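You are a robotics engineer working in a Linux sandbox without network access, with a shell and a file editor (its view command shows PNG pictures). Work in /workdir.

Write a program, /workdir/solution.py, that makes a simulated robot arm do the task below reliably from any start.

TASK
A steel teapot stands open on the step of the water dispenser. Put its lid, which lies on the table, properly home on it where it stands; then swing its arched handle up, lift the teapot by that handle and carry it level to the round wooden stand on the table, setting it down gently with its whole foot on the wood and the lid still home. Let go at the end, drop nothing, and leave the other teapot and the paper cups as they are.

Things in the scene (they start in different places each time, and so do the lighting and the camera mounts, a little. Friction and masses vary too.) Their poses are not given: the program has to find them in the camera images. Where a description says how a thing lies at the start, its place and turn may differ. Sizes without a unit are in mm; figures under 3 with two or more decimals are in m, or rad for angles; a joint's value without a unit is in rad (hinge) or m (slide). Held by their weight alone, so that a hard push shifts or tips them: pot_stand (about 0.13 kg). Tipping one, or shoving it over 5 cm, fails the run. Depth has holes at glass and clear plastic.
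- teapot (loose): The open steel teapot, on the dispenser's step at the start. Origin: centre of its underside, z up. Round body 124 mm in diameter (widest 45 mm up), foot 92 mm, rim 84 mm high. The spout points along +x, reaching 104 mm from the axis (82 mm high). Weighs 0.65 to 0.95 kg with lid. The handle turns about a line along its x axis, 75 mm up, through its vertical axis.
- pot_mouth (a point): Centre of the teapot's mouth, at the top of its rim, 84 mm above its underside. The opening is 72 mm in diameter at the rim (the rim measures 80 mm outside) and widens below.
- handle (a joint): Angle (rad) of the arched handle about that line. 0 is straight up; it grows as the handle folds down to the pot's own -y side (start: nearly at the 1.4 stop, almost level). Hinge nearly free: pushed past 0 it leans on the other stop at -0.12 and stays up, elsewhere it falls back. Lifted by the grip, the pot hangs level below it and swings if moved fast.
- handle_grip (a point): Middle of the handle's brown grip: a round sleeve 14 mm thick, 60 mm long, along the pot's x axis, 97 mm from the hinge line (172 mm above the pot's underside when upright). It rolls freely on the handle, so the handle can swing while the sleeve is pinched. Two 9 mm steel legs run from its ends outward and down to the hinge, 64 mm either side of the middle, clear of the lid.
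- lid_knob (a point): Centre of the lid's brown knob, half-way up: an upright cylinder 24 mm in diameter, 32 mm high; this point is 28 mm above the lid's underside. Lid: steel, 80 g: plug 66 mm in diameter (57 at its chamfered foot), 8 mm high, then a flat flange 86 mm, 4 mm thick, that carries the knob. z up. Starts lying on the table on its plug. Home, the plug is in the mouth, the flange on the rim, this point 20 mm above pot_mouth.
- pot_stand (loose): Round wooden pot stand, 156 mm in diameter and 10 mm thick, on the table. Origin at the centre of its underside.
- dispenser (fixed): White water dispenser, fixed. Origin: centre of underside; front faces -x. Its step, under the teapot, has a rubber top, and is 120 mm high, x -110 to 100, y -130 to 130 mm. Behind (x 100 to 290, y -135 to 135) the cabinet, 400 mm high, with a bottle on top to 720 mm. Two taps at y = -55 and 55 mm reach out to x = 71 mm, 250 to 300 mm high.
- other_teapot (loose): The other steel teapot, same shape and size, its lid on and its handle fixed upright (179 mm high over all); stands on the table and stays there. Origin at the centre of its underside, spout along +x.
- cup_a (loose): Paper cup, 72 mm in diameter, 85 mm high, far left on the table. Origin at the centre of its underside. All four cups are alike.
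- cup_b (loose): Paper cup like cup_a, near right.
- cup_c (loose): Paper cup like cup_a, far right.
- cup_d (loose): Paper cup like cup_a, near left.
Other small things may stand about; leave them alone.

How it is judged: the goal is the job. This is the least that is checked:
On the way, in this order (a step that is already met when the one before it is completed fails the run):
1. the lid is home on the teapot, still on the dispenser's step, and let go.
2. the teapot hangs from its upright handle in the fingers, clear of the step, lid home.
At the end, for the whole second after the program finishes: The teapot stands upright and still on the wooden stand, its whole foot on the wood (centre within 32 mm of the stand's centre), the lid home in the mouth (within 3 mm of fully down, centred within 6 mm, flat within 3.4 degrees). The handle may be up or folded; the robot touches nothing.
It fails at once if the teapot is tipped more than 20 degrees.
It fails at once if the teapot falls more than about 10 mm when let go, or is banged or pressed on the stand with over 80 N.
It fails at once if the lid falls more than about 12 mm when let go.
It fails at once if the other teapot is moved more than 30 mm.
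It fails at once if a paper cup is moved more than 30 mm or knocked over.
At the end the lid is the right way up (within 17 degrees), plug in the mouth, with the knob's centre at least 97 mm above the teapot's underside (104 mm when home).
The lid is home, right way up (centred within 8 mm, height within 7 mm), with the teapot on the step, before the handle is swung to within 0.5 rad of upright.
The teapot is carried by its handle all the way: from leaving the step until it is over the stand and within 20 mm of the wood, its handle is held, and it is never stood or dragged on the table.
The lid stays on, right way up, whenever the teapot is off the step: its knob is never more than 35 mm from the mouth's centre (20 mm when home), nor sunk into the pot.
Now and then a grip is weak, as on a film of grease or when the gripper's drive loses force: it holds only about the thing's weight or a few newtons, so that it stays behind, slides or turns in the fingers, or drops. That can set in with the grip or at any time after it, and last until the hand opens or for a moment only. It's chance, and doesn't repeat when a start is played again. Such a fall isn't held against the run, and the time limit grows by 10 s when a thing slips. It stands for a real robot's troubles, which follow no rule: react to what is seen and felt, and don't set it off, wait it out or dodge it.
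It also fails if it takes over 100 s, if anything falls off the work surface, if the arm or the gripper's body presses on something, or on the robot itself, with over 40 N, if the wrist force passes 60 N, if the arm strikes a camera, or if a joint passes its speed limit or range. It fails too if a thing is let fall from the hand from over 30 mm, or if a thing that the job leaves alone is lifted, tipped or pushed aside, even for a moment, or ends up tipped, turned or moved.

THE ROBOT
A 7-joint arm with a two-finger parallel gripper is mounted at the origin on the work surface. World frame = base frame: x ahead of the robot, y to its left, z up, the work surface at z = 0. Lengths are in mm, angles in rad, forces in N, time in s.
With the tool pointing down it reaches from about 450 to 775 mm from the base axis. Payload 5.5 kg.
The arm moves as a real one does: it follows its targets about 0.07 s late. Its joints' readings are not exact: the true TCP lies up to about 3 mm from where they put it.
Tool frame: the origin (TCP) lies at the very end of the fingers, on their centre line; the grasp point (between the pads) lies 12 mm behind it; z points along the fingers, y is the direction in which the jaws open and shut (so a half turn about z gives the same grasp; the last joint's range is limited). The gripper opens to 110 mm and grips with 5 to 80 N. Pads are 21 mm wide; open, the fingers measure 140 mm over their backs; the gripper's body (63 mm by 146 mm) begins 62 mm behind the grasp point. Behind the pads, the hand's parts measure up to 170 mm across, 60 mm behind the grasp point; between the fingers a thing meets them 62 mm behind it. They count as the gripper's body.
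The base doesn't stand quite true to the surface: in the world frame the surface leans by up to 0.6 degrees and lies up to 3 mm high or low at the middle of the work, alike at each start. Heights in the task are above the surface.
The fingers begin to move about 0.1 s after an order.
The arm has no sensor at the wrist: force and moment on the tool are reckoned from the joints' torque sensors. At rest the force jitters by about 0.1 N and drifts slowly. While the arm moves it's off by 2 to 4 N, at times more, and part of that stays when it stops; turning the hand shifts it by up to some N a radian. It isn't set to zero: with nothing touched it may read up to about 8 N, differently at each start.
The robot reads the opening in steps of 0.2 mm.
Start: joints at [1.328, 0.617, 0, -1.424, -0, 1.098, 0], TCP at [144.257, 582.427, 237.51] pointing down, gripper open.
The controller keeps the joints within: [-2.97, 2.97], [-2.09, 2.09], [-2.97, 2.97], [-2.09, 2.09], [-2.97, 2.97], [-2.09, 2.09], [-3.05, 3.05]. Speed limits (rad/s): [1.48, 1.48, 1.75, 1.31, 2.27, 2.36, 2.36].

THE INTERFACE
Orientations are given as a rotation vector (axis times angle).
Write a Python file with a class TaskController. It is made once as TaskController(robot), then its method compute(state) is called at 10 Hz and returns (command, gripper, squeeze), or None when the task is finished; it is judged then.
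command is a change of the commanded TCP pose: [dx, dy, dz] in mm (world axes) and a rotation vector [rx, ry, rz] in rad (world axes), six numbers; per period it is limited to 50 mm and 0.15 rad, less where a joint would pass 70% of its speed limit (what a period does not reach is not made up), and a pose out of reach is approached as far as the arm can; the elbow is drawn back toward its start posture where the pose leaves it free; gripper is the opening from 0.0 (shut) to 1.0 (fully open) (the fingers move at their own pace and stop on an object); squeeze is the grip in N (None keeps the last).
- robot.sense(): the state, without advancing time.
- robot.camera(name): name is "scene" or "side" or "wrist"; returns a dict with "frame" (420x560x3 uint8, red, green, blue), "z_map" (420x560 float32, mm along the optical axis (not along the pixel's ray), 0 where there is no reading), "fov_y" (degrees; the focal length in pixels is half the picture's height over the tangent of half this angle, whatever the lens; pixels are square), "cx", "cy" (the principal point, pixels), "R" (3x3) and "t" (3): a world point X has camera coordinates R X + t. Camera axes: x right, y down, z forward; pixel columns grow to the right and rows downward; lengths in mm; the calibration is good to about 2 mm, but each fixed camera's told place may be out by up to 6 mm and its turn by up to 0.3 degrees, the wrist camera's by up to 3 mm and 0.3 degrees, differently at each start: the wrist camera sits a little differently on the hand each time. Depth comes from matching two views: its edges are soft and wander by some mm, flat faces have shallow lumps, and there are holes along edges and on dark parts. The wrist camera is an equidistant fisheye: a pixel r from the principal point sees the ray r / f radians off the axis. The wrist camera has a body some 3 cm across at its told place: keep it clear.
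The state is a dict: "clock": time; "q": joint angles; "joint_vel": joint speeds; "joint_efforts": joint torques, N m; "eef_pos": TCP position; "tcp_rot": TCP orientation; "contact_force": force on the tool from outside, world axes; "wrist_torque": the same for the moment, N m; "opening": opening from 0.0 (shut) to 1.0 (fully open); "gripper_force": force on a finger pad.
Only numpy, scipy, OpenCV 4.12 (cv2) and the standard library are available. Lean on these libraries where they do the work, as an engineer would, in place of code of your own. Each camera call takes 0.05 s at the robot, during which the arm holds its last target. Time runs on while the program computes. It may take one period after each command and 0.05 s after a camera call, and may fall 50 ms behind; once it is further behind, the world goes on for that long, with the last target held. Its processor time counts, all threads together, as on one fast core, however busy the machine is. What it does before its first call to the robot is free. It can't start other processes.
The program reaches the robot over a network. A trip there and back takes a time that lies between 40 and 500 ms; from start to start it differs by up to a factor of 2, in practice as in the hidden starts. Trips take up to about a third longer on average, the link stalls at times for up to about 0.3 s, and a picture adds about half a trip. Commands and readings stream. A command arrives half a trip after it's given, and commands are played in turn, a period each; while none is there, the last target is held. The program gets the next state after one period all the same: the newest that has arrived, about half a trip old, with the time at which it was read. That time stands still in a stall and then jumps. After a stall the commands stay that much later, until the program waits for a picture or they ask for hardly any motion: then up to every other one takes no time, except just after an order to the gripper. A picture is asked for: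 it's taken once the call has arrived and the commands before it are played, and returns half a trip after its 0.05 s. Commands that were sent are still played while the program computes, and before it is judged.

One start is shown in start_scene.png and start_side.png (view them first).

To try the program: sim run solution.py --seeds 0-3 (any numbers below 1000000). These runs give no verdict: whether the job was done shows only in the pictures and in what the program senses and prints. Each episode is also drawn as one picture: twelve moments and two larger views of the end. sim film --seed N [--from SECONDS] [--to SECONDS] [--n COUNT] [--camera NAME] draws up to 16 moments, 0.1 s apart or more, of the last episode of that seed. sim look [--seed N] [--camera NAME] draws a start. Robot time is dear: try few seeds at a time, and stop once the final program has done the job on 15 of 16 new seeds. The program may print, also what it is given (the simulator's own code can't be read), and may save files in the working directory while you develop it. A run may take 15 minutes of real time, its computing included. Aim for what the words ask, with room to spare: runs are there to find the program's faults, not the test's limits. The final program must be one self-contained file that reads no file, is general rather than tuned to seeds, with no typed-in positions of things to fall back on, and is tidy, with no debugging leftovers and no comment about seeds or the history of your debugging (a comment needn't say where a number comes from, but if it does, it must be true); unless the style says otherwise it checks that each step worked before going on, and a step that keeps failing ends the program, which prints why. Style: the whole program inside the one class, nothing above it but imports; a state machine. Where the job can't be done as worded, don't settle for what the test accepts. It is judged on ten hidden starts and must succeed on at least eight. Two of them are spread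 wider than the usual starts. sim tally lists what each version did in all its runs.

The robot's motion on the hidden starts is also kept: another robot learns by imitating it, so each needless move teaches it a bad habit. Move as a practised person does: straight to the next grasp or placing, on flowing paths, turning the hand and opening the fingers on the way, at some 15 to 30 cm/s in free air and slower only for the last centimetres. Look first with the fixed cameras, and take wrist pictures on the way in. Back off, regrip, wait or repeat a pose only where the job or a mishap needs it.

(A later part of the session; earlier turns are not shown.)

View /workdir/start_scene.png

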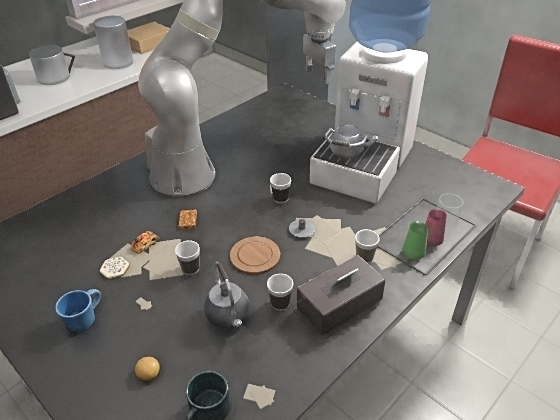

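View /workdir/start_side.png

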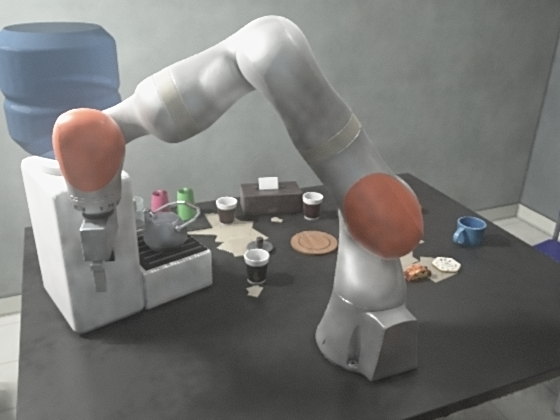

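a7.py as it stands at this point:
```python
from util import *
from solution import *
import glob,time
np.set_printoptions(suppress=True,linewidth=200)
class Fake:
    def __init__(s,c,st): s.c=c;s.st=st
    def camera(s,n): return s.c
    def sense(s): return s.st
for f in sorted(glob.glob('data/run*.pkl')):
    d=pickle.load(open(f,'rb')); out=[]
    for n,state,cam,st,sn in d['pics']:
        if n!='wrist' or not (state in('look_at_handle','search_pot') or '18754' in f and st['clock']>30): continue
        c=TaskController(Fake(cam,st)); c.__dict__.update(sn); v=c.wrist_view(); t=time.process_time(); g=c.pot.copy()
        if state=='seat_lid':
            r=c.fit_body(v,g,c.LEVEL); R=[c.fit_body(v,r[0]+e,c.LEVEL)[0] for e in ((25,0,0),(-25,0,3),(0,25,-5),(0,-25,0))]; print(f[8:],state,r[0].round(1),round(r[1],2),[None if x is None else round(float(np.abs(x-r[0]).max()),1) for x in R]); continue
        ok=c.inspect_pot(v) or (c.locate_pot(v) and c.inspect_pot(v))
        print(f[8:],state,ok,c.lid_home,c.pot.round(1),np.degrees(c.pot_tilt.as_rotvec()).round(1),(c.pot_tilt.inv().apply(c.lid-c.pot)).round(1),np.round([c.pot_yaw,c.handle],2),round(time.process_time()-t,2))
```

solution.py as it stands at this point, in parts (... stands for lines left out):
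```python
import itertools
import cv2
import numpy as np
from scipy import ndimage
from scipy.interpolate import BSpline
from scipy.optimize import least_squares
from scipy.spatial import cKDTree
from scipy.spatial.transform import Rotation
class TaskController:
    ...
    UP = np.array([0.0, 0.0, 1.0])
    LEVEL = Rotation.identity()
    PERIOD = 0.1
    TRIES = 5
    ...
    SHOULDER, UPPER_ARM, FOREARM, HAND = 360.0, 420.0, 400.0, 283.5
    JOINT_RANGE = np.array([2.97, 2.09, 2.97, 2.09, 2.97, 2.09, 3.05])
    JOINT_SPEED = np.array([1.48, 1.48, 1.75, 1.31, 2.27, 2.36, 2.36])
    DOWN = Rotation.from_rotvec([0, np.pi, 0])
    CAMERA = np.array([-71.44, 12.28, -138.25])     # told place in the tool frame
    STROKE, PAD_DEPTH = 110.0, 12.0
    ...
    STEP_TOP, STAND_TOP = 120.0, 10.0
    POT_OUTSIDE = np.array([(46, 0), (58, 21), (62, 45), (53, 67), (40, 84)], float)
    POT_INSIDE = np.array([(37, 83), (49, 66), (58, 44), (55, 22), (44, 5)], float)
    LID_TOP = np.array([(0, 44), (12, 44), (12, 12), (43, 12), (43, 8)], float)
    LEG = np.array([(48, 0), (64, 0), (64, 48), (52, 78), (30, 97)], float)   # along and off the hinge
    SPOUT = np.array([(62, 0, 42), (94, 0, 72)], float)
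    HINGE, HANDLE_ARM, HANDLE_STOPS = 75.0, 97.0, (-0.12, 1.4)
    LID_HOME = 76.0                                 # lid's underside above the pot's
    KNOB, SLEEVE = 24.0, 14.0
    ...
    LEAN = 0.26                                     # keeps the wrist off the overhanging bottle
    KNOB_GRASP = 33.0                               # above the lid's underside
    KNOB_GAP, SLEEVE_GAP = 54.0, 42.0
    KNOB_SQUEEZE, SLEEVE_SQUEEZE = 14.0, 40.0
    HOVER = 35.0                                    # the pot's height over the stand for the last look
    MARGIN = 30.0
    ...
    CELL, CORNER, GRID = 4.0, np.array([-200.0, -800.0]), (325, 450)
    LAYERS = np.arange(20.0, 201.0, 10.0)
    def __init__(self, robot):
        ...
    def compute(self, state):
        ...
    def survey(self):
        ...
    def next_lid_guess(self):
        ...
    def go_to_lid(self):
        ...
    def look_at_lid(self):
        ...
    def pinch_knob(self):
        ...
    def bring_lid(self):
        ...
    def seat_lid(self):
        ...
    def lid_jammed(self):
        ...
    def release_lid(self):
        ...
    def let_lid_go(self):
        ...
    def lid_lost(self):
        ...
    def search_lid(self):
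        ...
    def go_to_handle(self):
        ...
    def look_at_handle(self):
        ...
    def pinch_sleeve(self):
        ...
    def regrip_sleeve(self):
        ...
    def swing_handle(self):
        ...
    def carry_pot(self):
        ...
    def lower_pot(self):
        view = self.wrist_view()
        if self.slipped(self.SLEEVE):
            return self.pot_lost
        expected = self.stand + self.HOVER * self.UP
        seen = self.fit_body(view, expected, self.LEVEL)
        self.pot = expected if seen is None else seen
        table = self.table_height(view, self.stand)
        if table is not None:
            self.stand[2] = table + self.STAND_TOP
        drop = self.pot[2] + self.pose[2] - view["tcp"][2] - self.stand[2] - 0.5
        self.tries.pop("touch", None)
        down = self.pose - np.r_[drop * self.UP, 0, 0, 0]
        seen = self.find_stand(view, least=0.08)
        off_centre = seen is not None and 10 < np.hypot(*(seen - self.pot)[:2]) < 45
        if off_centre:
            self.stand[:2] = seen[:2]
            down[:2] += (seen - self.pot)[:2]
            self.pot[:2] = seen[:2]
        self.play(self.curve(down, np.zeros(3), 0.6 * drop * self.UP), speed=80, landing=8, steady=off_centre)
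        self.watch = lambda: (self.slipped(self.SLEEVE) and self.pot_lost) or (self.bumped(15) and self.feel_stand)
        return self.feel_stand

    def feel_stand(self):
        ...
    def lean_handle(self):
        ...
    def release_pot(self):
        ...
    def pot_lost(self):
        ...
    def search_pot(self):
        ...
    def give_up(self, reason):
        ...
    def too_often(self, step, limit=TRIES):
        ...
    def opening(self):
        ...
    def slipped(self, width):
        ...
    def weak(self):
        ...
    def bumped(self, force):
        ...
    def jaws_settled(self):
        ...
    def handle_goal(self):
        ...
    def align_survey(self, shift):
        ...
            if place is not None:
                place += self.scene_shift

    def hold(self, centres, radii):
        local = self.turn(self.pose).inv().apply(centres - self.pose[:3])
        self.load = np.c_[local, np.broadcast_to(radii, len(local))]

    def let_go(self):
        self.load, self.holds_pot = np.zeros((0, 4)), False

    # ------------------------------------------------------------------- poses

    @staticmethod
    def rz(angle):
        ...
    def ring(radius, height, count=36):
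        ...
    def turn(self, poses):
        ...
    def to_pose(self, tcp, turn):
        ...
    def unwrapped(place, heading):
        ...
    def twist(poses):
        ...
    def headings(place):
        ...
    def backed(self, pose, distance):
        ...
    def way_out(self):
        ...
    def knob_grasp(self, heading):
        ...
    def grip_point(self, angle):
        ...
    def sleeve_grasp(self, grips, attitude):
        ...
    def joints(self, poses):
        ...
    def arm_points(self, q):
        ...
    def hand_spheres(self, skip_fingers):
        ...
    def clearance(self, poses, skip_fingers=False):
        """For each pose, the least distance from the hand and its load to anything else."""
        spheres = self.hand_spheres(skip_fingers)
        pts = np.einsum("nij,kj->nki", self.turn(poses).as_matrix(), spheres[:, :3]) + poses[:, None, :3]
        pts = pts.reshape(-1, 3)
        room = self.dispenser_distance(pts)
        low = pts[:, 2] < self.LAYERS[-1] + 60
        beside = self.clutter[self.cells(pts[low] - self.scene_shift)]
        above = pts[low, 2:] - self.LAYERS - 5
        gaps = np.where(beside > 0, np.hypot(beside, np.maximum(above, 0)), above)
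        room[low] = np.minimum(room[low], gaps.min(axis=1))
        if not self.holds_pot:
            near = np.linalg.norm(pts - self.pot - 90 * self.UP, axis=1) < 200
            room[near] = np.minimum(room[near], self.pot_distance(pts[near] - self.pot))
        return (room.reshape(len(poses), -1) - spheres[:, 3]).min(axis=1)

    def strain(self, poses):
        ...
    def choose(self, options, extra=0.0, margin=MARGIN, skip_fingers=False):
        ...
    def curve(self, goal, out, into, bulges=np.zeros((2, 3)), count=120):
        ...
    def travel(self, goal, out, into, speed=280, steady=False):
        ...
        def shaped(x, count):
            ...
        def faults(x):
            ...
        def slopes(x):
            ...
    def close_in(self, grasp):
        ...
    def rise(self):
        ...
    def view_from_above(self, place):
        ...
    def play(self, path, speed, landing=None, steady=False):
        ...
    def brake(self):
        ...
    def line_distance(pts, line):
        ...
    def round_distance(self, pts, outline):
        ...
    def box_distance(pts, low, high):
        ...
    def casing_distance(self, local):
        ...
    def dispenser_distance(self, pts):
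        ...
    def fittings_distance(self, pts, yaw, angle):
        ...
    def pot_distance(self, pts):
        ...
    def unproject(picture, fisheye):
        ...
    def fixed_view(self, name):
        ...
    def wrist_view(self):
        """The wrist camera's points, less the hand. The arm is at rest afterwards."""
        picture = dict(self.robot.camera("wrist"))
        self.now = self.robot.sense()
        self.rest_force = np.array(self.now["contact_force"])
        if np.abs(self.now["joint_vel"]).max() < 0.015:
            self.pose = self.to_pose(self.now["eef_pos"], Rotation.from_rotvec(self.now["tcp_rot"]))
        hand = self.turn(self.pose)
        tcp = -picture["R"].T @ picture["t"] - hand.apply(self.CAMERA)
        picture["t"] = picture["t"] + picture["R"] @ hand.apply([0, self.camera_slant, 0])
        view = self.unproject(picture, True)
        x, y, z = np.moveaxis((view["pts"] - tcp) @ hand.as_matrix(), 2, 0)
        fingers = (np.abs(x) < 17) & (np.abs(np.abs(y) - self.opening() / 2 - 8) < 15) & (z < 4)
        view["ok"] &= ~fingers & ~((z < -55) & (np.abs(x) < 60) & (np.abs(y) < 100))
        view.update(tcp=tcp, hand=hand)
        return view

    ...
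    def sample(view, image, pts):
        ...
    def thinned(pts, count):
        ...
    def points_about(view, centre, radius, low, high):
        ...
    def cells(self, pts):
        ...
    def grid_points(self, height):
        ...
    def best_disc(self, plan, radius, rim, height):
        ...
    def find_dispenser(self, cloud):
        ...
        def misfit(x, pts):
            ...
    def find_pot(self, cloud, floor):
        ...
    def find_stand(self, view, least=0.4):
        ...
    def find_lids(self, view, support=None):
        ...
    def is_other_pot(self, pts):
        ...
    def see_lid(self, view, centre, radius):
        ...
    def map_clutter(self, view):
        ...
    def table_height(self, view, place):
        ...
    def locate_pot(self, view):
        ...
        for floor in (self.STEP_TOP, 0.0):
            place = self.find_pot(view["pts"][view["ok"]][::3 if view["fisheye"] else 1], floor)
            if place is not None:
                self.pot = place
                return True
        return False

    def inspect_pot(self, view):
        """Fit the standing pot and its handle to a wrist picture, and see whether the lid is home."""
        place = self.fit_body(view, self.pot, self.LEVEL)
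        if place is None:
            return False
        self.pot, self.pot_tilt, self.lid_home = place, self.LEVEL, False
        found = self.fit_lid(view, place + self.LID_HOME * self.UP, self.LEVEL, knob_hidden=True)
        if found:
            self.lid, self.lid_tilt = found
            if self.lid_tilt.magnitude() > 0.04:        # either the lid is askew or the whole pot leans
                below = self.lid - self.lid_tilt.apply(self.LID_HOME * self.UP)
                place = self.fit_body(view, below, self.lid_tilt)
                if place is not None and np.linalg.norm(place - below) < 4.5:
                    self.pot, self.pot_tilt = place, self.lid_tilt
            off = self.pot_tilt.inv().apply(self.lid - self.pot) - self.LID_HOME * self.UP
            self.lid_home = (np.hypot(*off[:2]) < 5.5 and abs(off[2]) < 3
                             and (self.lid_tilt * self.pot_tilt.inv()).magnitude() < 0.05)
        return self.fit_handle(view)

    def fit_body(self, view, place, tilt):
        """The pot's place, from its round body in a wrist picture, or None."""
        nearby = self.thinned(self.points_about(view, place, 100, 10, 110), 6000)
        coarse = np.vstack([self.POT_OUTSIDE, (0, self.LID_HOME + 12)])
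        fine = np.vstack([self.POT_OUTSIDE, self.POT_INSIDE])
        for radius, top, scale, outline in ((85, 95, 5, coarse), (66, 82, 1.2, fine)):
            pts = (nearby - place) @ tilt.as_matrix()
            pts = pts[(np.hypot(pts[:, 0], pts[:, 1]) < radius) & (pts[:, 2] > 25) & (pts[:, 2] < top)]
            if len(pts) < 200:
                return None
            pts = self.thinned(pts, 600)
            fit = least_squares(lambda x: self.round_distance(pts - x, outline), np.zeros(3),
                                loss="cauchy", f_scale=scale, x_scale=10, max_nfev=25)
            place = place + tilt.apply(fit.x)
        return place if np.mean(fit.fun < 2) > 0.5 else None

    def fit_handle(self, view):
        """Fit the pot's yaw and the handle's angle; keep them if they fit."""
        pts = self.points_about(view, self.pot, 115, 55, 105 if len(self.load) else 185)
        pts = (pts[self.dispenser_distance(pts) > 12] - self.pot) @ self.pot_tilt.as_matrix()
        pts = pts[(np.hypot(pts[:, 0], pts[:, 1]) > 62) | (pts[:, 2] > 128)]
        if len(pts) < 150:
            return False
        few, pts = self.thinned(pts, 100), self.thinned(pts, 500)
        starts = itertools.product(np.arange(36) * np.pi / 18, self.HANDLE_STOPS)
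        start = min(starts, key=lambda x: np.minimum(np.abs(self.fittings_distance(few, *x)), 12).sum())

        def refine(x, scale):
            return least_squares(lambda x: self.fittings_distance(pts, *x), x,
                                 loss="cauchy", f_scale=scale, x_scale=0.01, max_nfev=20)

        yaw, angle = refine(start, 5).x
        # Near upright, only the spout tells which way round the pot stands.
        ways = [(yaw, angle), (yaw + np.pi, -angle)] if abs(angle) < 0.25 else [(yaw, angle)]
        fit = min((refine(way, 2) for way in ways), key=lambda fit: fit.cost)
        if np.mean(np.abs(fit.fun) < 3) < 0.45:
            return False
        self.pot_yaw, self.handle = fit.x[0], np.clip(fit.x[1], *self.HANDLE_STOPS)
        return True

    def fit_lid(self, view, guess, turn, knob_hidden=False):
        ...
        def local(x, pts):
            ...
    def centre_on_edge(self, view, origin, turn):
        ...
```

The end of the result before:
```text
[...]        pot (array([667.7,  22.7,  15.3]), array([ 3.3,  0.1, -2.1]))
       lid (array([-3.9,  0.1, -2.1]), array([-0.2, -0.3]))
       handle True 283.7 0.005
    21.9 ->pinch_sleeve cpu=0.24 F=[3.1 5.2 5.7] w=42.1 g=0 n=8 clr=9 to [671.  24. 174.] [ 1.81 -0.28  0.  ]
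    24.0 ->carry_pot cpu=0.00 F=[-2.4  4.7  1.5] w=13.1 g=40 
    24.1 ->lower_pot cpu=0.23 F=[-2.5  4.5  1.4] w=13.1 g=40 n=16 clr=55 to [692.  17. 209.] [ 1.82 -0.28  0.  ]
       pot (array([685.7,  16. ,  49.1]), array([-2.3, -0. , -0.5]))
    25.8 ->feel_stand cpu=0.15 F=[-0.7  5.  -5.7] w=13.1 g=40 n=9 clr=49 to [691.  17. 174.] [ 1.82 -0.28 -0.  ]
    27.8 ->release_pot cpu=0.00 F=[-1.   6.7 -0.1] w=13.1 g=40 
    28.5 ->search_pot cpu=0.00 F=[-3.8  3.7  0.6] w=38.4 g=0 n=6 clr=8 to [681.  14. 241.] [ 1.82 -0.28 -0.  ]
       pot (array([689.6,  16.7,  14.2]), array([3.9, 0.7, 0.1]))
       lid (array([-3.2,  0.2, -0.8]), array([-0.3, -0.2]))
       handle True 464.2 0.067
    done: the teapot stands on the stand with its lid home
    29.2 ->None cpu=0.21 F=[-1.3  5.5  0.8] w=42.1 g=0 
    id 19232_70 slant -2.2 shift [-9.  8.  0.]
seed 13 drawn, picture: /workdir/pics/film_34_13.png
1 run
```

```bash
cd /workdir; cat > a9.py <<'E'
exec(open('a7.py').read().split('for f in')[0])
res={}; prof=[]
for f in sorted(glob.glob('data/run*.pkl')):
    if '18754' in f or '19037_3' in f: continue
    d=pickle.load(open(f,'rb'))
    for n,state,cam,st,sn in d['pics']:
        if n!='wrist' or state not in('look_at_handle','search_pot','lower_pot'): continue
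        c=TaskController(Fake(cam,st)); c.__dict__.update(sn); v=c.wrist_view()
        g=c.stand+35*c.UP if state=='lower_pot' else np.r_[c.pot[:2],c.pot[2] if state!='search_pot' else (120 if c.pot[2]>100 else 10)]
        ok0=v['ok'].copy(); z=cam['z_map']; G=cv2.morphologyEx(z,cv2.MORPH_GRADIENT,np.ones((3,3)))
        for th in (1e9,10,6):
            v['ok']=ok0&(G<th); p=c.fit_body(v,g,c.LEVEL); v['ok']=ok0
            if p is None: print(f,state,th,None); continue
            l=c.fit_lid(v,p+76*c.UP,c.LEVEL,True)
            res.setdefault((state,th),[]).append(l[0]-p-76*c.UP)
        if state=='look_at_handle':
            v['ok']=ok0&(G<10); L=c.points_about(v,p,70,15,86)-np.r_[p[:2],l[0][2]-76]; prof.append(np.c_[np.hypot(L[:,0],L[:,1]),L[:,2]])
for k,r in res.items(): r=np.array(r); print(k,len(r),'z',r[:,2].mean().round(2),r[:,2].std().round(2),r[:,2].min().round(1),'xy',np.hypot(r[:,0],r[:,1]).mean().round(2),np.hypot(r[:,0],r[:,1]).max().round(1))
P=np.vstack(prof)
for z in range(20,85,4): m=abs(P[:,1]-z)<.5; print(z,np.median(P[m,0]).round(1),np.interp(z,c.POT_OUTSIDE[:,1],c.POT_OUTSIDE[:,0]).round(1),m.sum())
E
python3 a9.py
```

```text
('look_at_handle', 1000000000.0) 16 z -0.92 0.49 -2.1 xy 1.06 3.9
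('look_at_handle', 10) 16 z -0.54 0.37 -1.3 xy 0.91 2.6
('look_at_handle', 6) 16 z -0.4 0.44 -1.4 xy 0.91 2.6
('lower_pot', 1000000000.0) 15 z -0.32 0.32 -0.9 xy 1.05 2.5
('lower_pot', 10) 15 z -0.17 0.26 -0.5 xy 1.04 2.1
('lower_pot', 6) 15 z 0.02 0.26 -0.4 xy 1.06 2.2
('search_pot', 1000000000.0) 16 z -0.53 0.4 -1.3 xy 1.08 3.3
('search_pot', 10) 16 z -0.73 1.0 -3.2 xy 1.28 2.8
('search_pot', 6) 16 z -0.44 0.9 -3.5 xy 1.22 2.8
20 nan 57.4 0
24 nan 58.5 0
28 60.2 59.2 3
32 60.9 59.8 26
36 61.0 60.5 65
40 61.4 61.2 85
44 61.5 61.8 276
48 60.6 60.8 933
52 59.2 59.1 1388
56 57.7 57.5 1463
60 56.2 55.9 1570
64 54.7 54.2 1645
68 52.4 52.2 2734
72 49.4 49.2 3196
76 46.5 46.1 3586
80 44.1 43.1 3070
84 43.2 40.0 1139
numpy/_core/fromnumeric.py:3860: RuntimeWarning: Mean of empty slice.
  return _methods._mean(a, axis=axis, dtype=dtype,
numpy/_core/_methods.py:144: RuntimeWarning: invalid value encountered in scalar divide
  ret = ret.dtype.type(ret / rcount)
```

```bash
cd /workdir; python3 - <<'E'
s=open('solution.py').read()
def rep(a,b):
    global s
    assert s.count(a)==1,a
    s=s.replace(a,b)
def between(a,b,new):
    global s
    i=s.index(a); j=s.index(b,i); s=s[:i]+new+s[j:]
between("    def inspect_pot(","    def fit_body",'''    def inspect_pot(self, view):
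        return self.see_pot(view) and self.fit_handle(view)

    def see_pot(self, view):
        """Fit the pot near its last known place to a wrist picture, and see whether the lid is home."""
        place = self.fit_body(view, self.pot, self.LEVEL)
        if place is None:
            return False
        self.pot, self.pot_tilt, self.lid_home = place, self.LEVEL, False
        found = self.fit_lid(view, place + self.LID_HOME * self.UP, self.LEVEL, knob_hidden=True)
        if found is None:
            return True
        self.lid, self.lid_tilt = found
        below = self.lid - self.lid_tilt.apply(self.LID_HOME * self.UP)
        if self.lid_tilt.magnitude() > 0.04:        # either the lid is askew or the whole pot leans
            place = self.fit_body(view, below, self.lid_tilt)
            if place is not None and np.linalg.norm(place - below) < 4.5:
                self.pot, self.pot_tilt = place, self.lid_tilt
        off = self.pot_tilt.inv().apply(self.lid - self.pot) - self.LID_HOME * self.UP
        self.lid_home = (np.hypot(*off[:2]) < 6 and -6 < off[2] < 3
                         and (self.lid_tilt * self.pot_tilt.inv()).magnitude() < 0.05)
        if self.lid_home:                           # the flat lid tells the height best
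            self.pot = np.r_[self.pot[:2], below[2]]
        return True

''')
rep('''        expected = self.stand + self.HOVER * self.UP
        seen = self.fit_body(view, expected, self.LEVEL)
        self.pot = expected if seen is None else seen
''','''        self.pot = self.stand + self.HOVER * self.UP
        self.see_pot(view)
''')
rep('''        fit = min((refine(way, 2) for way in ways), key=lambda fit: fit.cost)
''','''        fit = min((refine(way, 2) for way in ways), key=doubt)
''')
rep('''        yaw, angle = refine(start, 5).x
        # Near upright, only the spout tells which way round the pot stands.
''','''        def doubt(fit):
            turned_round = self.pot_yaw is not None and np.cos(fit.x[0] - self.pot_yaw) < 0
            return fit.cost * (1.3 if turned_round else 1)

        yaw, angle = refine(start, 5).x
        # Near upright, only the spout or an earlier look tells which way round the pot stands.
''')
rep('''        view["ok"] &= ~fingers''','''        view["solid"] = cv2.morphologyEx(picture["z_map"], cv2.MORPH_GRADIENT, np.ones((3, 3))) < 10
        view["ok"] &= ~fingers''')
rep('''self.thinned(self.points_about(view, place, 100, 10, 110), 6000)''','''self.thinned(self.points_about(dict(view, ok=view["ok"] & view["solid"]), place, 100, 10, 110), 6000)''')
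open('solution.py','w').write(s)
E
OMP_NUM_THREADS=1 python3 a7.py | grep -E "False|1923"; sed -n 1,420p solution.py
```

```text
18754_66.pkl search_pot True False [585.7 219.9   7.1] [0. 0. 0.] [-7.4 15.7 77.6] [4.98 0.02] 0.33
18754_66.pkl look_at_lid True False [587.5 223.3   9.9] [0. 0. 0.] [-8.  13.5 75.2] [ 1.83 -0.04] 0.31
18754_66.pkl search_lid True False [586.9 221.7   8. ] [0. 0. 0.] [-7.3 15.7 77.1] [8.18 0.  ] 0.21
18754_66.pkl look_at_lid False False [ 749.6 -139.1    0. ] [0. 0. 0.] [-79.9 -51.4  30.7] [ 1.84 -0.02] 0.13
18754_66.pkl search_lid False False [ 848.7 -110.3    0. ] [0. 0. 0.] [-179.   -80.2   30.7] [ 1.84 -0.02] 0.11
18754_66.pkl search_lid True False [583.9 225.5  12.3] [0. 0. 0.] [-6.  13.2 72.5] [4.99 0.06] 0.2
18754_66.pkl look_at_lid False False [508.4 286.7 121. ] [0. 0. 0.] [ 71.6 -47.8 -35.3] [ 1.84 -0.02] 0.32
19037_3.pkl search_pot True False [584.3 222.9   2.6] [0. 0. 0.] [11.3 12.  80.2] [ 4.78 -0.03] 0.22
19037_3.pkl look_at_handle True False [583.8 223.8   2.4] [0. 0. 0.] [12.5 11.7 80.3] [ 4.8  -0.03] 0.18
19037_3.pkl search_pot True False [583.  224.2   1.6] [0. 0. 0.] [11.8 12.2 80.7] [4.8 1.4] 0.14
19231_26.pkl look_at_handle True True [513.3 371.6 119.5] [0. 0. 0.] [-0.6 -0.9 76. ] [5.36 1.4 ] 0.1
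19231_26.pkl search_pot True True [478.8 143.9   8.9] [0. 0. 0.] [-0.2 -1.1 76. ] [ 5.04 -0.07] 0.13
19232_67.pkl look_at_handle True True [540.  431.3 122.7] [0. 0. 0.] [-0.5 -1.4 76. ] [5.62 1.4 ] 0.1
19232_67.pkl search_pot True True [ 547.3 -351.2   13.2] [0. 0. 0.] [-1.2  1.4 76. ] [ 4.38 -0.06] 0.13
19232_67.pkl look_at_handle True True [ 546.3 -349.6   12.8] [0. 0. 0.] [-0.4  0.6 76. ] [ 4.38 -0.08] 0.11
19232_67.pkl search_pot True True [ 547.  -349.8   12.8] [0. 0. 0.] [-0.4  0.5 76. ] [ 4.38 -0.08] 0.11
19232_70.pkl look_at_handle True True [500.  364.3 122.6] [0. 0. 0.] [-0.4 -0.6 76. ] [5.57 1.4 ] 0.1
19232_70.pkl search_pot True True [667.3  22.7  13.8] [0. 0. 0.] [-2.7 -0.7 76. ] [4.93 0.  ] 0.14
19232_70.pkl look_at_handle True True [666.3  22.8  13.1] [0. 0. 0.] [-2.6  0.1 76. ] [4.94 0.  ] 0.11
19232_70.pkl search_pot True True [689.2  16.8  13.4] [0. 0. 0.] [-2.7  0.1 76. ] [ 4.96 -0.07] 0.11
import itertools

import cv2
import numpy as np
from scipy import ndimage
from scipy.interpolate import BSpline
from scipy.optimize import least_squares
from scipy.spatial import cKDTree
from scipy.spatial.transform import Rotation


class TaskController:
    """Puts the lid on the teapot, then carries the teapot by its handle to the stand.

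    A state machine: each state is a method that looks or checks, queues a motion
    and returns the next state. While the motion plays, a watch may cut it short
    and name another state.

    A hand pose is (x, y, z, heading, roll, pitch): the TCP, the compass direction
    of the hand's camera side, the lean along the jaws and the lean across them.
    Units are mm, rad, N and s.
    """

    UP = np.array([0.0, 0.0, 1.0])
    LEVEL = Rotation.identity()
    PERIOD = 0.1
    TRIES = 5

    # Robot
    SHOULDER, UPPER_ARM, FOREARM, HAND = 360.0, 420.0, 400.0, 283.5
    JOINT_RANGE = np.array([2.97, 2.09, 2.97, 2.09, 2.97, 2.09, 3.05])
    JOINT_SPEED = np.array([1.48, 1.48, 1.75, 1.31, 2.27, 2.36, 2.36])
    DOWN = Rotation.from_rotvec([0, np.pi, 0])
    CAMERA = np.array([-71.44, 12.28, -138.25])     # told place in the tool frame
    STROKE, PAD_DEPTH = 110.0, 12.0

    # Things; outlines are (radius, height)
    STEP_TOP, STAND_TOP = 120.0, 10.0
    POT_OUTSIDE = np.array([(46, 0), (58, 21), (62, 45), (53, 67), (40, 84)], float)
    POT_INSIDE = np.array([(37, 83), (49, 66), (58, 44), (55, 22), (44, 5)], float)
    LID_TOP = np.array([(0, 44), (12, 44), (12, 12), (43, 12), (43, 8)], float)
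    LEG = np.array([(48, 0), (64, 0), (64, 48), (52, 78), (30, 97)], float)   # along and off the hinge
    SPOUT = np.array([(62, 0, 42), (94, 0, 72)], float)
    HINGE, HANDLE_ARM, HANDLE_STOPS = 75.0, 97.0, (-0.12, 1.4)
    LID_HOME = 76.0                                 # lid's underside above the pot's
    KNOB, SLEEVE = 24.0, 14.0

    # Manner
    LEAN = 0.26                                     # keeps the wrist off the overhanging bottle
    KNOB_GRASP = 33.0                               # above the lid's underside
    KNOB_GAP, SLEEVE_GAP = 54.0, 42.0
    KNOB_SQUEEZE, SLEEVE_SQUEEZE = 14.0, 40.0
    HOVER = 35.0                                    # the pot's height over the stand for the last look
    MARGIN = 30.0

    # Plan view of the table
    CELL, CORNER, GRID = 4.0, np.array([-200.0, -800.0]), (325, 450)
    LAYERS = np.arange(20.0, 201.0, 10.0)

    def __init__(self, robot):
        self.robot = robot
        self.state = self.survey
        self.now = None                 # latest readings
        self.pose = None                # last commanded pose
        self.queue, self.watch = [], None
        self.gap, self.squeeze = self.STROKE, self.KNOB_SQUEEZE
        self.tries = {}
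        self.rest_force = np.zeros(3)
        self.waited = 0
        self.camera_slant = 0.0         # the wrist camera's error along the jaws
        self.scene_shift = np.zeros(3)  # wrist camera's world less the scene camera's
        self.dispenser = self.clutter = self.other_pot = self.stand = None
        self.pot = self.pot_yaw = self.handle = None
        self.pot_tilt = self.LEVEL
        self.lid, self.lid_tilt, self.lid_home = None, self.LEVEL, False
        self.lid_guesses, self.no_lid_at, self.lid_in_scene = [], [], False
        self.load = np.zeros((0, 4))    # spheres of the held thing, in the tool frame
        self.holds_pot = False
        self.grasp = self.standoff = None

    def compute(self, state):
        self.now = state
        if self.pose is None:
            self.pose = self.to_pose(state["eef_pos"], Rotation.from_rotvec(state["tcp_rot"]))
        if self.queue and self.watch:
            trouble = self.watch()
            if trouble:
                self.brake()
                self.state = trouble
        while not self.queue:
            if self.state is None:
                return None
            self.watch = None
            self.state = self.state()
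        last, self.pose = self.pose, self.queue.pop(0)
        turn = (self.turn(self.pose) * self.turn(last).inv()).as_rotvec()
        return np.r_[self.pose[:3] - last[:3], turn], self.gap / self.STROKE, self.squeeze

    # ------------------------------------------------------------------ states

    def survey(self):
        """Find everything with the fixed cameras."""
        if self.too_often("survey"):
            return self.give_up("the dispenser, the teapot or the stand cannot be found")
        scene = self.fixed_view("scene")
        cloud = scene["pts"][scene["ok"]]
        self.dispenser = self.find_dispenser(cloud)
        if self.dispenser is None:
            return self.survey
        self.pot = self.find_pot(cloud, self.STEP_TOP)
        self.stand = self.find_stand(scene)
        if self.stand is None:
            self.stand = self.find_stand(self.fixed_view("side"))
        if self.pot is None or self.stand is None:
            return self.survey
        self.other_pot = self.find_pot(cloud, 0.0)
        self.lid_guesses = self.find_lids(scene, 0.0)
        self.lid_in_scene = bool(self.lid_guesses) and self.lid_guesses[0][0] < 2.2
        if not self.lid_in_scene:
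            self.lid_guesses += self.find_lids(self.fixed_view("side"), 0.0)
            self.lid_guesses.sort(key=lambda guess: guess[0])
        self.map_clutter(scene)
        return self.next_lid_guess

    def next_lid_guess(self):
        if not self.lid_guesses:
            return self.search_lid
        self.lid, self.lid_tilt = self.lid_guesses.pop(0)[1], self.LEVEL
        return self.go_to_lid

    def go_to_lid(self):
        if self.too_often("lid", 8):
            return self.give_up("the lid could not be picked up and put home")
        self.gap = self.KNOB_GAP
        grasps = [self.knob_grasp(h) for h in self.headings(self.lid)]
        options = np.array([(self.backed(g, 105), self.backed(g, 50), g) for g in grasps])
        onward = self.twist(np.r_[self.pot, self.dispenser[2]]) - self.twist(options[:, -1])
        standoff, _, self.grasp = self.choose(options, 0.7 * np.abs(onward))
        self.travel(standoff, self.way_out(), self.backed(standoff, 40)[:3] - standoff[:3])
        return self.look_at_lid

    def look_at_lid(self):
        expected = self.lid
        if not self.see_lid(self.wrist_view(), expected, 70):
            print("no lid where one was expected")
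            self.no_lid_at.append(expected)
            return self.next_lid_guess
        if self.lid_in_scene and self.tries["lid"] == 1:
            self.align_survey(self.lid - expected)
        if np.linalg.norm(self.knob_grasp(self.grasp[3])[:3] - self.grasp[:3]) > 40:
            return self.go_to_lid
        self.grasp = self.knob_grasp(self.grasp[3])
        self.close_in(self.grasp)
        self.watch = lambda: self.bumped(12) and self.go_to_lid
        return self.pinch_knob

    def pinch_knob(self):
        self.gap, self.squeeze = 0.0, self.KNOB_SQUEEZE
        if not self.jaws_settled():
            return self.pinch_knob
        if abs(self.opening() - self.KNOB) > 4 or self.weak():
            print("the fingers have no firm hold of the knob")
            return self.let_lid_go
        self.hold(self.lid + self.lid_tilt.apply(self.ring(35, 8, 8)), 8)
        return self.bring_lid

    def bring_lid(self):
        """Carry the lid to where the camera sees both it and the pot's mouth."""
        if self.too_often("bring", 8):
            return self.give_up("the lid could not be brought into the teapot's mouth")
        options = []
        for heading in self.headings(self.pot):
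            over = np.r_[self.pot + (self.LID_HOME + 22) * self.UP, heading, 0, -self.LEAN]
            options.append((over + np.r_[self.rz(heading).apply([-105, 0, 48]), 0, 0, 0],
                            over + np.r_[44 * self.UP, 0, 0, 0]))
        self.standoff = self.choose(np.array(options), margin=45)[0]
        self.travel(self.standoff, 50 * self.UP, self.rz(self.standoff[3]).apply([-30, 0, 5]))
        self.watch = lambda: self.slipped(self.KNOB) and self.lid_lost
        return self.seat_lid

    def seat_lid(self):
        view = self.wrist_view()
        if self.slipped(self.KNOB):
            return self.lid_lost
        hand = view["hand"]
        guess = view["tcp"] + hand.apply([0, 0, -self.PAD_DEPTH]) - self.KNOB_GRASP * self.UP
        held = self.fit_lid(view, guess, self.LEVEL, knob_hidden=True)
        pot = self.fit_body(view, self.pot, self.LEVEL)
        if held is None or pot is None:
            print("the held lid or the teapot's mouth was not made out")
            return self.bring_lid
        self.pot = pot
        self.fit_handle(view)
        lid, lid_tilt = held
        offset = hand.inv().apply(lid - view["tcp"])
        self.camera_slant += hand.inv().apply(lid + lid_tilt.apply(self.KNOB_GRASP * self.UP) - view["tcp"])[1]
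        level = lid_tilt.inv() * hand if lid_tilt.magnitude() > 0.025 else hand
        home = self.to_pose(self.pot + (self.LID_HOME + 1.5) * self.UP - level.apply(offset), level)
        self.lid, self.lid_tilt = self.pot + self.LID_HOME * self.UP, self.LEVEL
        # Coming in low keeps a slipping knob between the pads, not under the fingertips.
        self.play(self.curve(home, np.zeros(3), 21 * self.UP), speed=160, landing=12)
        self.watch = lambda: (self.slipped(self.KNOB) and self.lid_lost) or (self.bumped(12) and self.lid_jammed)
        return self.release_lid

    def lid_jammed(self):
        """The lid met something: on the rim it is tried again, in the mouth it is home."""
        hand = Rotation.from_rotvec(self.now["tcp_rot"])
        underside = self.now["eef_pos"][2] + hand.apply([0, 0, -self.PAD_DEPTH])[2] - self.KNOB_GRASP
        if underside - self.lid[2] < 4:
            return self.release_lid
        print("the lid caught on the way in")
        return self.bring_lid

    def release_lid(self):
        self.gap = self.SLEEVE_GAP
        if not self.jaws_settled():
            return self.release_lid
        self.let_go()
        self.lid_home = True            # checked from over the handle
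        return self.go_to_handle

    def let_lid_go(self):
        self.gap = self.KNOB_GAP
        if not self.jaws_settled():
            return self.let_lid_go
        self.let_go()
        return self.go_to_lid

    def lid_lost(self):
        print("the lid slipped from the fingers")
        self.let_go()
        self.gap = self.KNOB_GAP
        self.rise()
        return self.search_lid

    def search_lid(self):
        """Look for a stray lid: first under the hand, then with the fixed cameras."""
        if self.too_often("search"):
            return self.give_up("the lid is nowhere to be seen the right way up")
        view = self.wrist_view()
        if self.see_lid(view, self.pose[:3], 400):
            if np.hypot(*(self.lid - self.pot)[:2]) < 20:
                self.inspect_pot(view)
            return self.go_to_handle if self.lid_home else self.go_to_lid
        for name in ("scene", "side"):
            view = self.fixed_view(name)
            guesses = [guess for support in (0.0, self.STAND_TOP, self.STEP_TOP)
                       for guess in self.find_lids(view, support)
                       if guess[0] < 2.2 and all(np.linalg.norm(guess[1] - p) > 40 for p in self.no_lid_at)]
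            if guesses:
                self.lid_guesses = [min(guesses, key=lambda guess: guess[0])]
                return self.next_lid_guess
        places = [place for place in (self.pot, self.stand, self.other_pot) if place is not None]
        self.view_from_above(places[self.tries["search"] % len(places)])
        return self.search_lid

    def go_to_handle(self):
        if self.too_often("handle", 8):
            return self.give_up("the teapot could not be taken by its handle")
        if self.pot_yaw is None:
            self.view_from_above(self.pot)
            return self.search_pot
        self.gap = self.SLEEVE_GAP
        options, awkward = [], []
        leans = (0.0, -0.15, 0.15, -0.28, 0.28, -0.42, 0.42)
        grips = [self.grip_point(angle) for angle in np.linspace(self.handle, self.handle_goal(), 3)]
        for flip, roll, pitch in itertools.product((0, np.pi), leans, leans):
            attitude = (self.unwrapped(self.pot, self.pot_yaw + flip), roll, pitch)
            swing = self.sleeve_grasp(np.array(grips), attitude)
            options.append([self.backed(swing[0], 75), *swing, swing[-1] + np.r_[25 * self.UP, 0, 0, 0]])
            awkward.append(4 * (roll ** 2 + pitch ** 2))
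        standoff, self.grasp = self.choose(np.array(options), np.array(awkward), skip_fingers=True)[:2]
        self.travel(standoff, self.way_out(), np.zeros(3))
        return self.look_at_handle

    def look_at_handle(self):
        if not self.inspect_pot(self.wrist_view()):
            print("the teapot's handle was not made out")
            self.view_from_above(self.pot)
            return self.search_pot
        if not self.lid_home and self.handle > 1:
            print("the lid is not home")
            return self.search_lid
        misturn = (self.pot_yaw - self.grasp[3] + np.pi / 2) % np.pi - np.pi / 2
        grasp = self.sleeve_grasp(self.grip_point(self.handle)[None], self.grasp[3:] + (misturn, 0, 0))[0]
        if abs(misturn) > 0.35 or np.linalg.norm(grasp[:3] - self.grasp[:3]) > 35:
            return self.go_to_handle
        self.grasp = grasp
        self.close_in(grasp)
        self.watch = lambda: self.bumped(12) and self.go_to_handle
        return self.pinch_sleeve

    def pinch_sleeve(self):
        self.gap, self.squeeze = 0.0, self.SLEEVE_SQUEEZE
        if not self.jaws_settled():
            return self.pinch_sleeve
        if abs(self.opening() - self.SLEEVE) > 3:
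            print("the fingers missed the grip")
            return self.pot_lost
        return self.carry_pot if self.lid_home and self.handle == 0 else self.swing_handle

    def regrip_sleeve(self):
        """The fingers press too weakly to lift: open round the sleeve and close again."""
        self.gap = self.SLEEVE_GAP - 8
        if not self.jaws_settled():
            return self.regrip_sleeve
        if self.too_often("regrip"):
            return self.give_up("the gripper has no force")
        print("the grip was weak")
        return self.pinch_sleeve

    def swing_handle(self):
        """Swing the handle up to carry the pot, or down if the lid has to be seen to first."""
        grips = np.array([self.grip_point(angle) for angle in np.linspace(self.handle, self.handle_goal(), 40)])
        grips[:, 2] += np.linspace(0, 1, len(grips)) ** 2       # rather lift the pot than press on it
        self.play(self.sleeve_grasp(grips, self.grasp[3:]), speed=150)
        self.handle = self.handle_goal()
        self.watch = lambda: (self.slipped(self.SLEEVE) or self.bumped(30)) and self.pot_lost
        return self.carry_pot if self.lid_home else self.release_pot

    def carry_pot(self):
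        """Lift the pot and carry it to just above the stand."""
        if self.weak():
            return self.regrip_sleeve
        self.pot = self.grip_point(0.0) - (self.HINGE + self.HANDLE_ARM) * self.UP
        self.pot_tilt = self.LEVEL
        body = np.vstack([self.ring(36, 10, 8), self.ring(42, 45, 8), self.ring(42, 75, 8), self.SPOUT[1:]])
        self.hold(self.pot + self.rz(self.pot_yaw).apply(body), np.r_[[10] * 8, [21] * 16, 12])
        self.holds_pot = True
        hang = self.pose[:3] - self.pot
        options = []
        for heading in self.headings(self.stand):
            down = np.r_[self.stand + self.rz(heading - self.pose[3]).apply(hang), heading, self.pose[4:]]
            options.append((down + np.r_[self.HOVER * self.UP, 0, 0, 0], down))
        above = self.choose(np.array(options))[0]
        self.pot_yaw += above[3] - self.pose[3]
        self.travel(above, 40 * self.UP, 35 * self.UP, speed=220, steady=True)
        self.watch = lambda: self.slipped(self.SLEEVE) and self.pot_lost
        return self.lower_pot

    def lower_pot(self):
        view = self.wrist_view()
        if self.slipped(self.SLEEVE):
            return self.pot_lost
        self.pot = self.stand + self.HOVER * self.UP
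        self.see_pot(view)
        table = self.table_height(view, self.stand)
        if table is not None:
            self.stand[2] = table + self.STAND_TOP
        drop = self.pot[2] + self.pose[2] - view["tcp"][2] - self.stand[2] - 0.5
        self.tries.pop("touch", None)
        down = self.pose - np.r_[drop * self.UP, 0, 0, 0]
        seen = self.find_stand(view, least=0.08)
        off_centre = seen is not None and 10 < np.hypot(*(seen - self.pot)[:2]) < 45
        if off_centre:
            self.stand[:2] = seen[:2]
            down[:2] += (seen - self.pot)[:2]
            self.pot[:2] = seen[:2]
        self.play(self.curve(down, np.zeros(3), 0.6 * drop * self.UP), speed=80, landing=8, steady=off_centre)
        self.watch = lambda: (self.slipped(self.SLEEVE) and self.pot_lost) or (self.bumped(15) and self.feel_stand)
        return self.feel_stand

    def feel_stand(self):
        """Go on only when the stand has taken the pot's weight."""
        if self.slipped(self.SLEEVE):
            return self.pot_lost
        if self.now["contact_force"][2] - self.rest_force[2] > 4:
            return self.lean_handle
        if self.too_often("touch", 50):
            return self.give_up("the teapot does not come to rest on the stand")
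        self.queue.append(self.pose - np.r_[0.25 * self.UP, 0, 0, 0])
        return self.feel_stand

    def lean_handle(self):
        """Tip the handle toward its near stop so that it stays up when let go."""
        self.pot[2], self.handle = self.stand[2], 0.7 * self.HANDLE_STOPS[0]
        shift = self.grip_point(self.handle) - self.grip_point(0.0)
        shift[2] += np.clip(self.now["eef_pos"][2] - self.pose[2], 0, 2)     # undo the overshoot
        self.play(np.linspace(self.pose, self.pose + np.r_[shift, 0, 0, 0], 10), speed=40)
        return self.release_pot

    def release_pot(self):
        self.gap = self.SLEEVE_GAP
        if not self.jaws_settled():
            return self.release_pot
        self.let_go()
        self.play(np.linspace(self.pose, self.backed(self.pose, 70), 20), speed=200)
        return self.search_pot

    def pot_lost(self):
        print("the teapot's handle is not held")
        return self.release_pot

    def search_pot(self):
        """See where and how the pot stands; finish if the job is done, else take it up again."""
        if self.too_often("pot", 8):
            return self.give_up("the teapot is nowhere to be seen standing upright")
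        view = self.wrist_view()
        if not (self.inspect_pot(view) or (self.locate_pot(view) and self.inspect_pot(view))):
            self.locate_pot(self.fixed_view("scene"))
            self.view_from_above(self.pot)
            return self.search_pot
        if not self.lid_home:
            print("the lid is not home")
            return self.search_lid if self.handle > 1 else self.go_to_handle
        off = self.pot - self.stand
        if np.hypot(*off[:2]) < 22 and abs(off[2]) < 7 and self.pot_tilt.magnitude() < 0.04:
            print("done: the teapot stands on the stand with its lid home")
            return None
        return self.go_to_handle

    def give_up(self, reason):
        print("giving up:", reason)
        return None

    # ------------------------------------------------------------------ checks

    def too_often(self, step, limit=TRIES):
        self.tries[step] = self.tries.get(step, 0) + 1
        return self.tries[step] > limit
```

```bash
cd /workdir; python3 - <<'E'
s=open('solution.py').read()
def rep(a,b):
    global s
    assert s.count(a)==1,a
    s=s.replace(a,b)
rep("        self.grasp = self.standoff = None\n","        self.grasp = None\n")
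s=s.replace("self.standoff","standoff")
rep("        self.pot_yaw += above[3] - self.pose[3]\n","")
rep('''        self.pot = self.stand + self.HOVER * self.UP
''','''        self.turn_pot_with_hand()
        self.pot = self.stand + self.HOVER * self.UP
''')
rep('''        print("the teapot's handle is not held")
''','''        print("the teapot's handle is not held")
        self.turn_pot_with_hand()
''')
rep('''    def let_go(self):''','''    def turn_pot_with_hand(self):
        self.pot_yaw += self.pose[3] - self.grasp[3]
        self.grasp = self.pose

    def let_go(self):''')
s=s.replace("camera_slant","camera_error")
open('solution.py','w').write(s)
E
sed -i 's/camera_slant/camera_error/g' devtail.py
cat > a10.py <<'E'
exec(open('a7.py').read().split('for f in')[0])
for f in sorted(glob.glob('data/run*.pkl'))[:14]:
    print([round(float(abs(p[3]['joint_vel']).max()),3) for p in pickle.load(open(f,'rb'))['pics'] if p[0]=='wrist'])
rng=np.random.default_rng(0); rows=[]
def dclr(c,P):
    sp=c.hand_spheres(False)[:35+5]; sp=sp[:32]; pts=np.einsum("nij,kj->nki", c.turn(P).as_matrix(), sp[:, :3]) + P[:, None, :3]
    return (c.dispenser_distance(pts.reshape(-1,3)).reshape(len(P),-1)-sp[:,3]).min()
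for k in range(120):
    c=TaskController(None); c.clutter=np.full(c.GRID+(19,),500,np.float32)
    c.dispenser=np.r_[rng.uniform(400,570),rng.uniform(270,510),np.radians(rng.uniform(68,126))]
    loc=np.r_[rng.uniform(-55,8),rng.uniform(-65,65),120]; c.pot=c.rz(c.dispenser[2]).apply(loc)+np.r_[c.dispenser[:2],0]
    al=np.radians(rng.uniform(-135,135)); c.pot_yaw=c.dispenser[2]+np.pi+al+np.pi/2; c.handle=1.4
    c.stand=np.r_[rng.uniform(470,660),rng.uniform(-350,100),10]
    c.pose=np.r_[600,-100,22,0.5,0,-.26]; c.hold(np.r_[600,-100,0]+c.ring(35,8,8),8); c.now=dict(gripper_force=40)
    c.bring_lid(); P1=np.array(c.queue); c.pose=P1[-1]; home=np.r_[c.pot+97*c.UP,c.pose[3:]]; P2=c.curve(home,np.zeros(3),21*c.UP); c.pose=home; c.let_go(); c.lid_home=True
    c.go_to_handle(); P3=np.array(c.queue); c3=c.clearance(P3).min(); c.pose=c.grasp; cg=c.clearance(c.grasp[None]).min(); c.gap=0; c.swing_handle(); P4=np.array(c.queue); c.pose=P4[-1]; c.carry_pot(); P5=np.array(c.queue)
    rows.append([*loc[:2],np.degrees(al),np.degrees(c.dispenser[2]),np.hypot(*c.pot[:2])]+[dclr(c,P) for P in (P1,P2,P3,P4,P5)]+[c3,cg,100*max(c.strain(P).max() for P in (P1,P2,P3,P4,P5)),len(P3),np.degrees(P3[-1,3]-P3[0,3])])
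R=np.array(rows); print(R[np.argsort(R[:,5:10].min(1))[:12]].round()); print(R[np.argsort(-R[:,12])[:6]].round()); print(R.min(0).round(),R.max(0).round())
c.other_pot=None; print(c.find_pot(np.zeros((0,3)),120.),c.find_pot(np.zeros((0,3)),0.))
E
OMP_NUM_THREADS=1 python3 a10.py
```

```text
[0.005, 0.003, 0.002, 0.003, 0.003]
[0.012, 0.005, 0.005, 0.003, 0.006]
[0.007, 0.004, 0.002, 0.006, 0.005]
[0.007, 0.003, 0.009, 0.003, 0.004]
[0.01, 0.006, 0.004, 0.004, 0.01]
[0.007, 0.008, 0.009, 0.004, 0.005]
[0.01, 0.003, 0.006, 0.002, 0.002]
[0.011, 0.012, 0.01, 0.007, 0.007]
[0.007, 0.001, 0.003, 0.003, 0.002, 0.002, 0.002]
[0.013, 0.005, 0.013, 0.002, 0.001, 0.018, 0.001, 0.009, 0.002, 0.008, 0.0, 0.002, 0.01]
[0.012, 0.018, 0.013, 0.005, 0.007, 0.003, 0.001, 0.005, 0.006, 0.005, 0.002, 0.003]
[0.013, 0.004, 0.005, 0.01, 0.006, 0.003, 0.01]
[0.006, 0.001, 0.004, 0.002, 0.001, 0.003]
[0.008, 0.006, 0.009, 0.006, 0.004, 0.004, 0.014, 0.001, 0.002]
[[   6.   52.  124.   79.  535.  112.   36.   26.   -4.   42.    4.   -6.    2.   17.   30.]
 [   7.   24.   41.  126.  597.   91.    1.    1.   31.   30.    1.    9.    0.   14.   -6.]
 [   2.    8.   21.   91.  601.   87.    1.    1.   34.   26.    1.    9.    0.   12.  -21.]
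 [   4.   -8.   74.   82.  698.   84.    3.    3.   32.   32.    3.    9.    0.   16.   28.]
 [  -9.    3.  -10.   82.  503.   86.    4.    5.   28.   25.    4.    9.    0.   30. -158.]
 [ -10.   54.  119.  123.  616.  109.   19.   20.    5.   57.    4.    7.    0.   21.   83.]
 [ -30.   61. -116.   85.  428.  145.   68.   24.    6.   22.    4.    3.    1.   16.  -45.]
 [   1.   10.  -20.   93.  663.  100.    6.    6.   30.   24.    4.    9.    0.   18.   25.]
 [ -11.    6.  -16.   84.  647.   77.    7.    7.   27.   27.    4.    9.    0.   16.   10.]
 [ -13.    4.   92.  124.  604.   89.    7.    8.   36.   37.    4.    9.    0.   19.   62.]
 [ -28.   16.  134.   97.  659.  136.   55.   39.    8.   63.    4.    8.    0.   18.   61.]
 [ -39.  -56. -130.   96.  708.  135.   66.   58.    8.   73.    4.    8.    0.   12.  -11.]]
[[ -20.   40.   16.  102.  496.   55.   12.   13.   60.   42.    4.    9.   29.   84.   32.]
 [   6.   52.  124.   79.  535.  112.   36.   26.   -4.   42.    4.   -6.    2.   17.   30.]
 [ -30.   61. -116.   85.  428.  145.   68.   24.    6.   22.    4.    3.    1.   16.  -45.]
 [ -34.   64.   76.   90.  557.  154.   68.   53.   31.   30.    4.    9.    0.   12.    2.]
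 [  -3.   52.   22.  108.  604.  110.   26.   27.   32.   31.    4.    9.    0.   12.  -23.]
 [ -14.   24.   23.  107.  570.  107.   17.   17.   31.   30.    4.    9.    0.   12.  -19.]]
[ -55.  -64. -135.   68.  428.   55.    1.    1.   -4.   22.    1.   -6.    0.   12. -158.] [  8.  65. 134. 126. 749. 169.  81.  77.  60.  76.   4.   9.  29.  84.  83.]
None None
```

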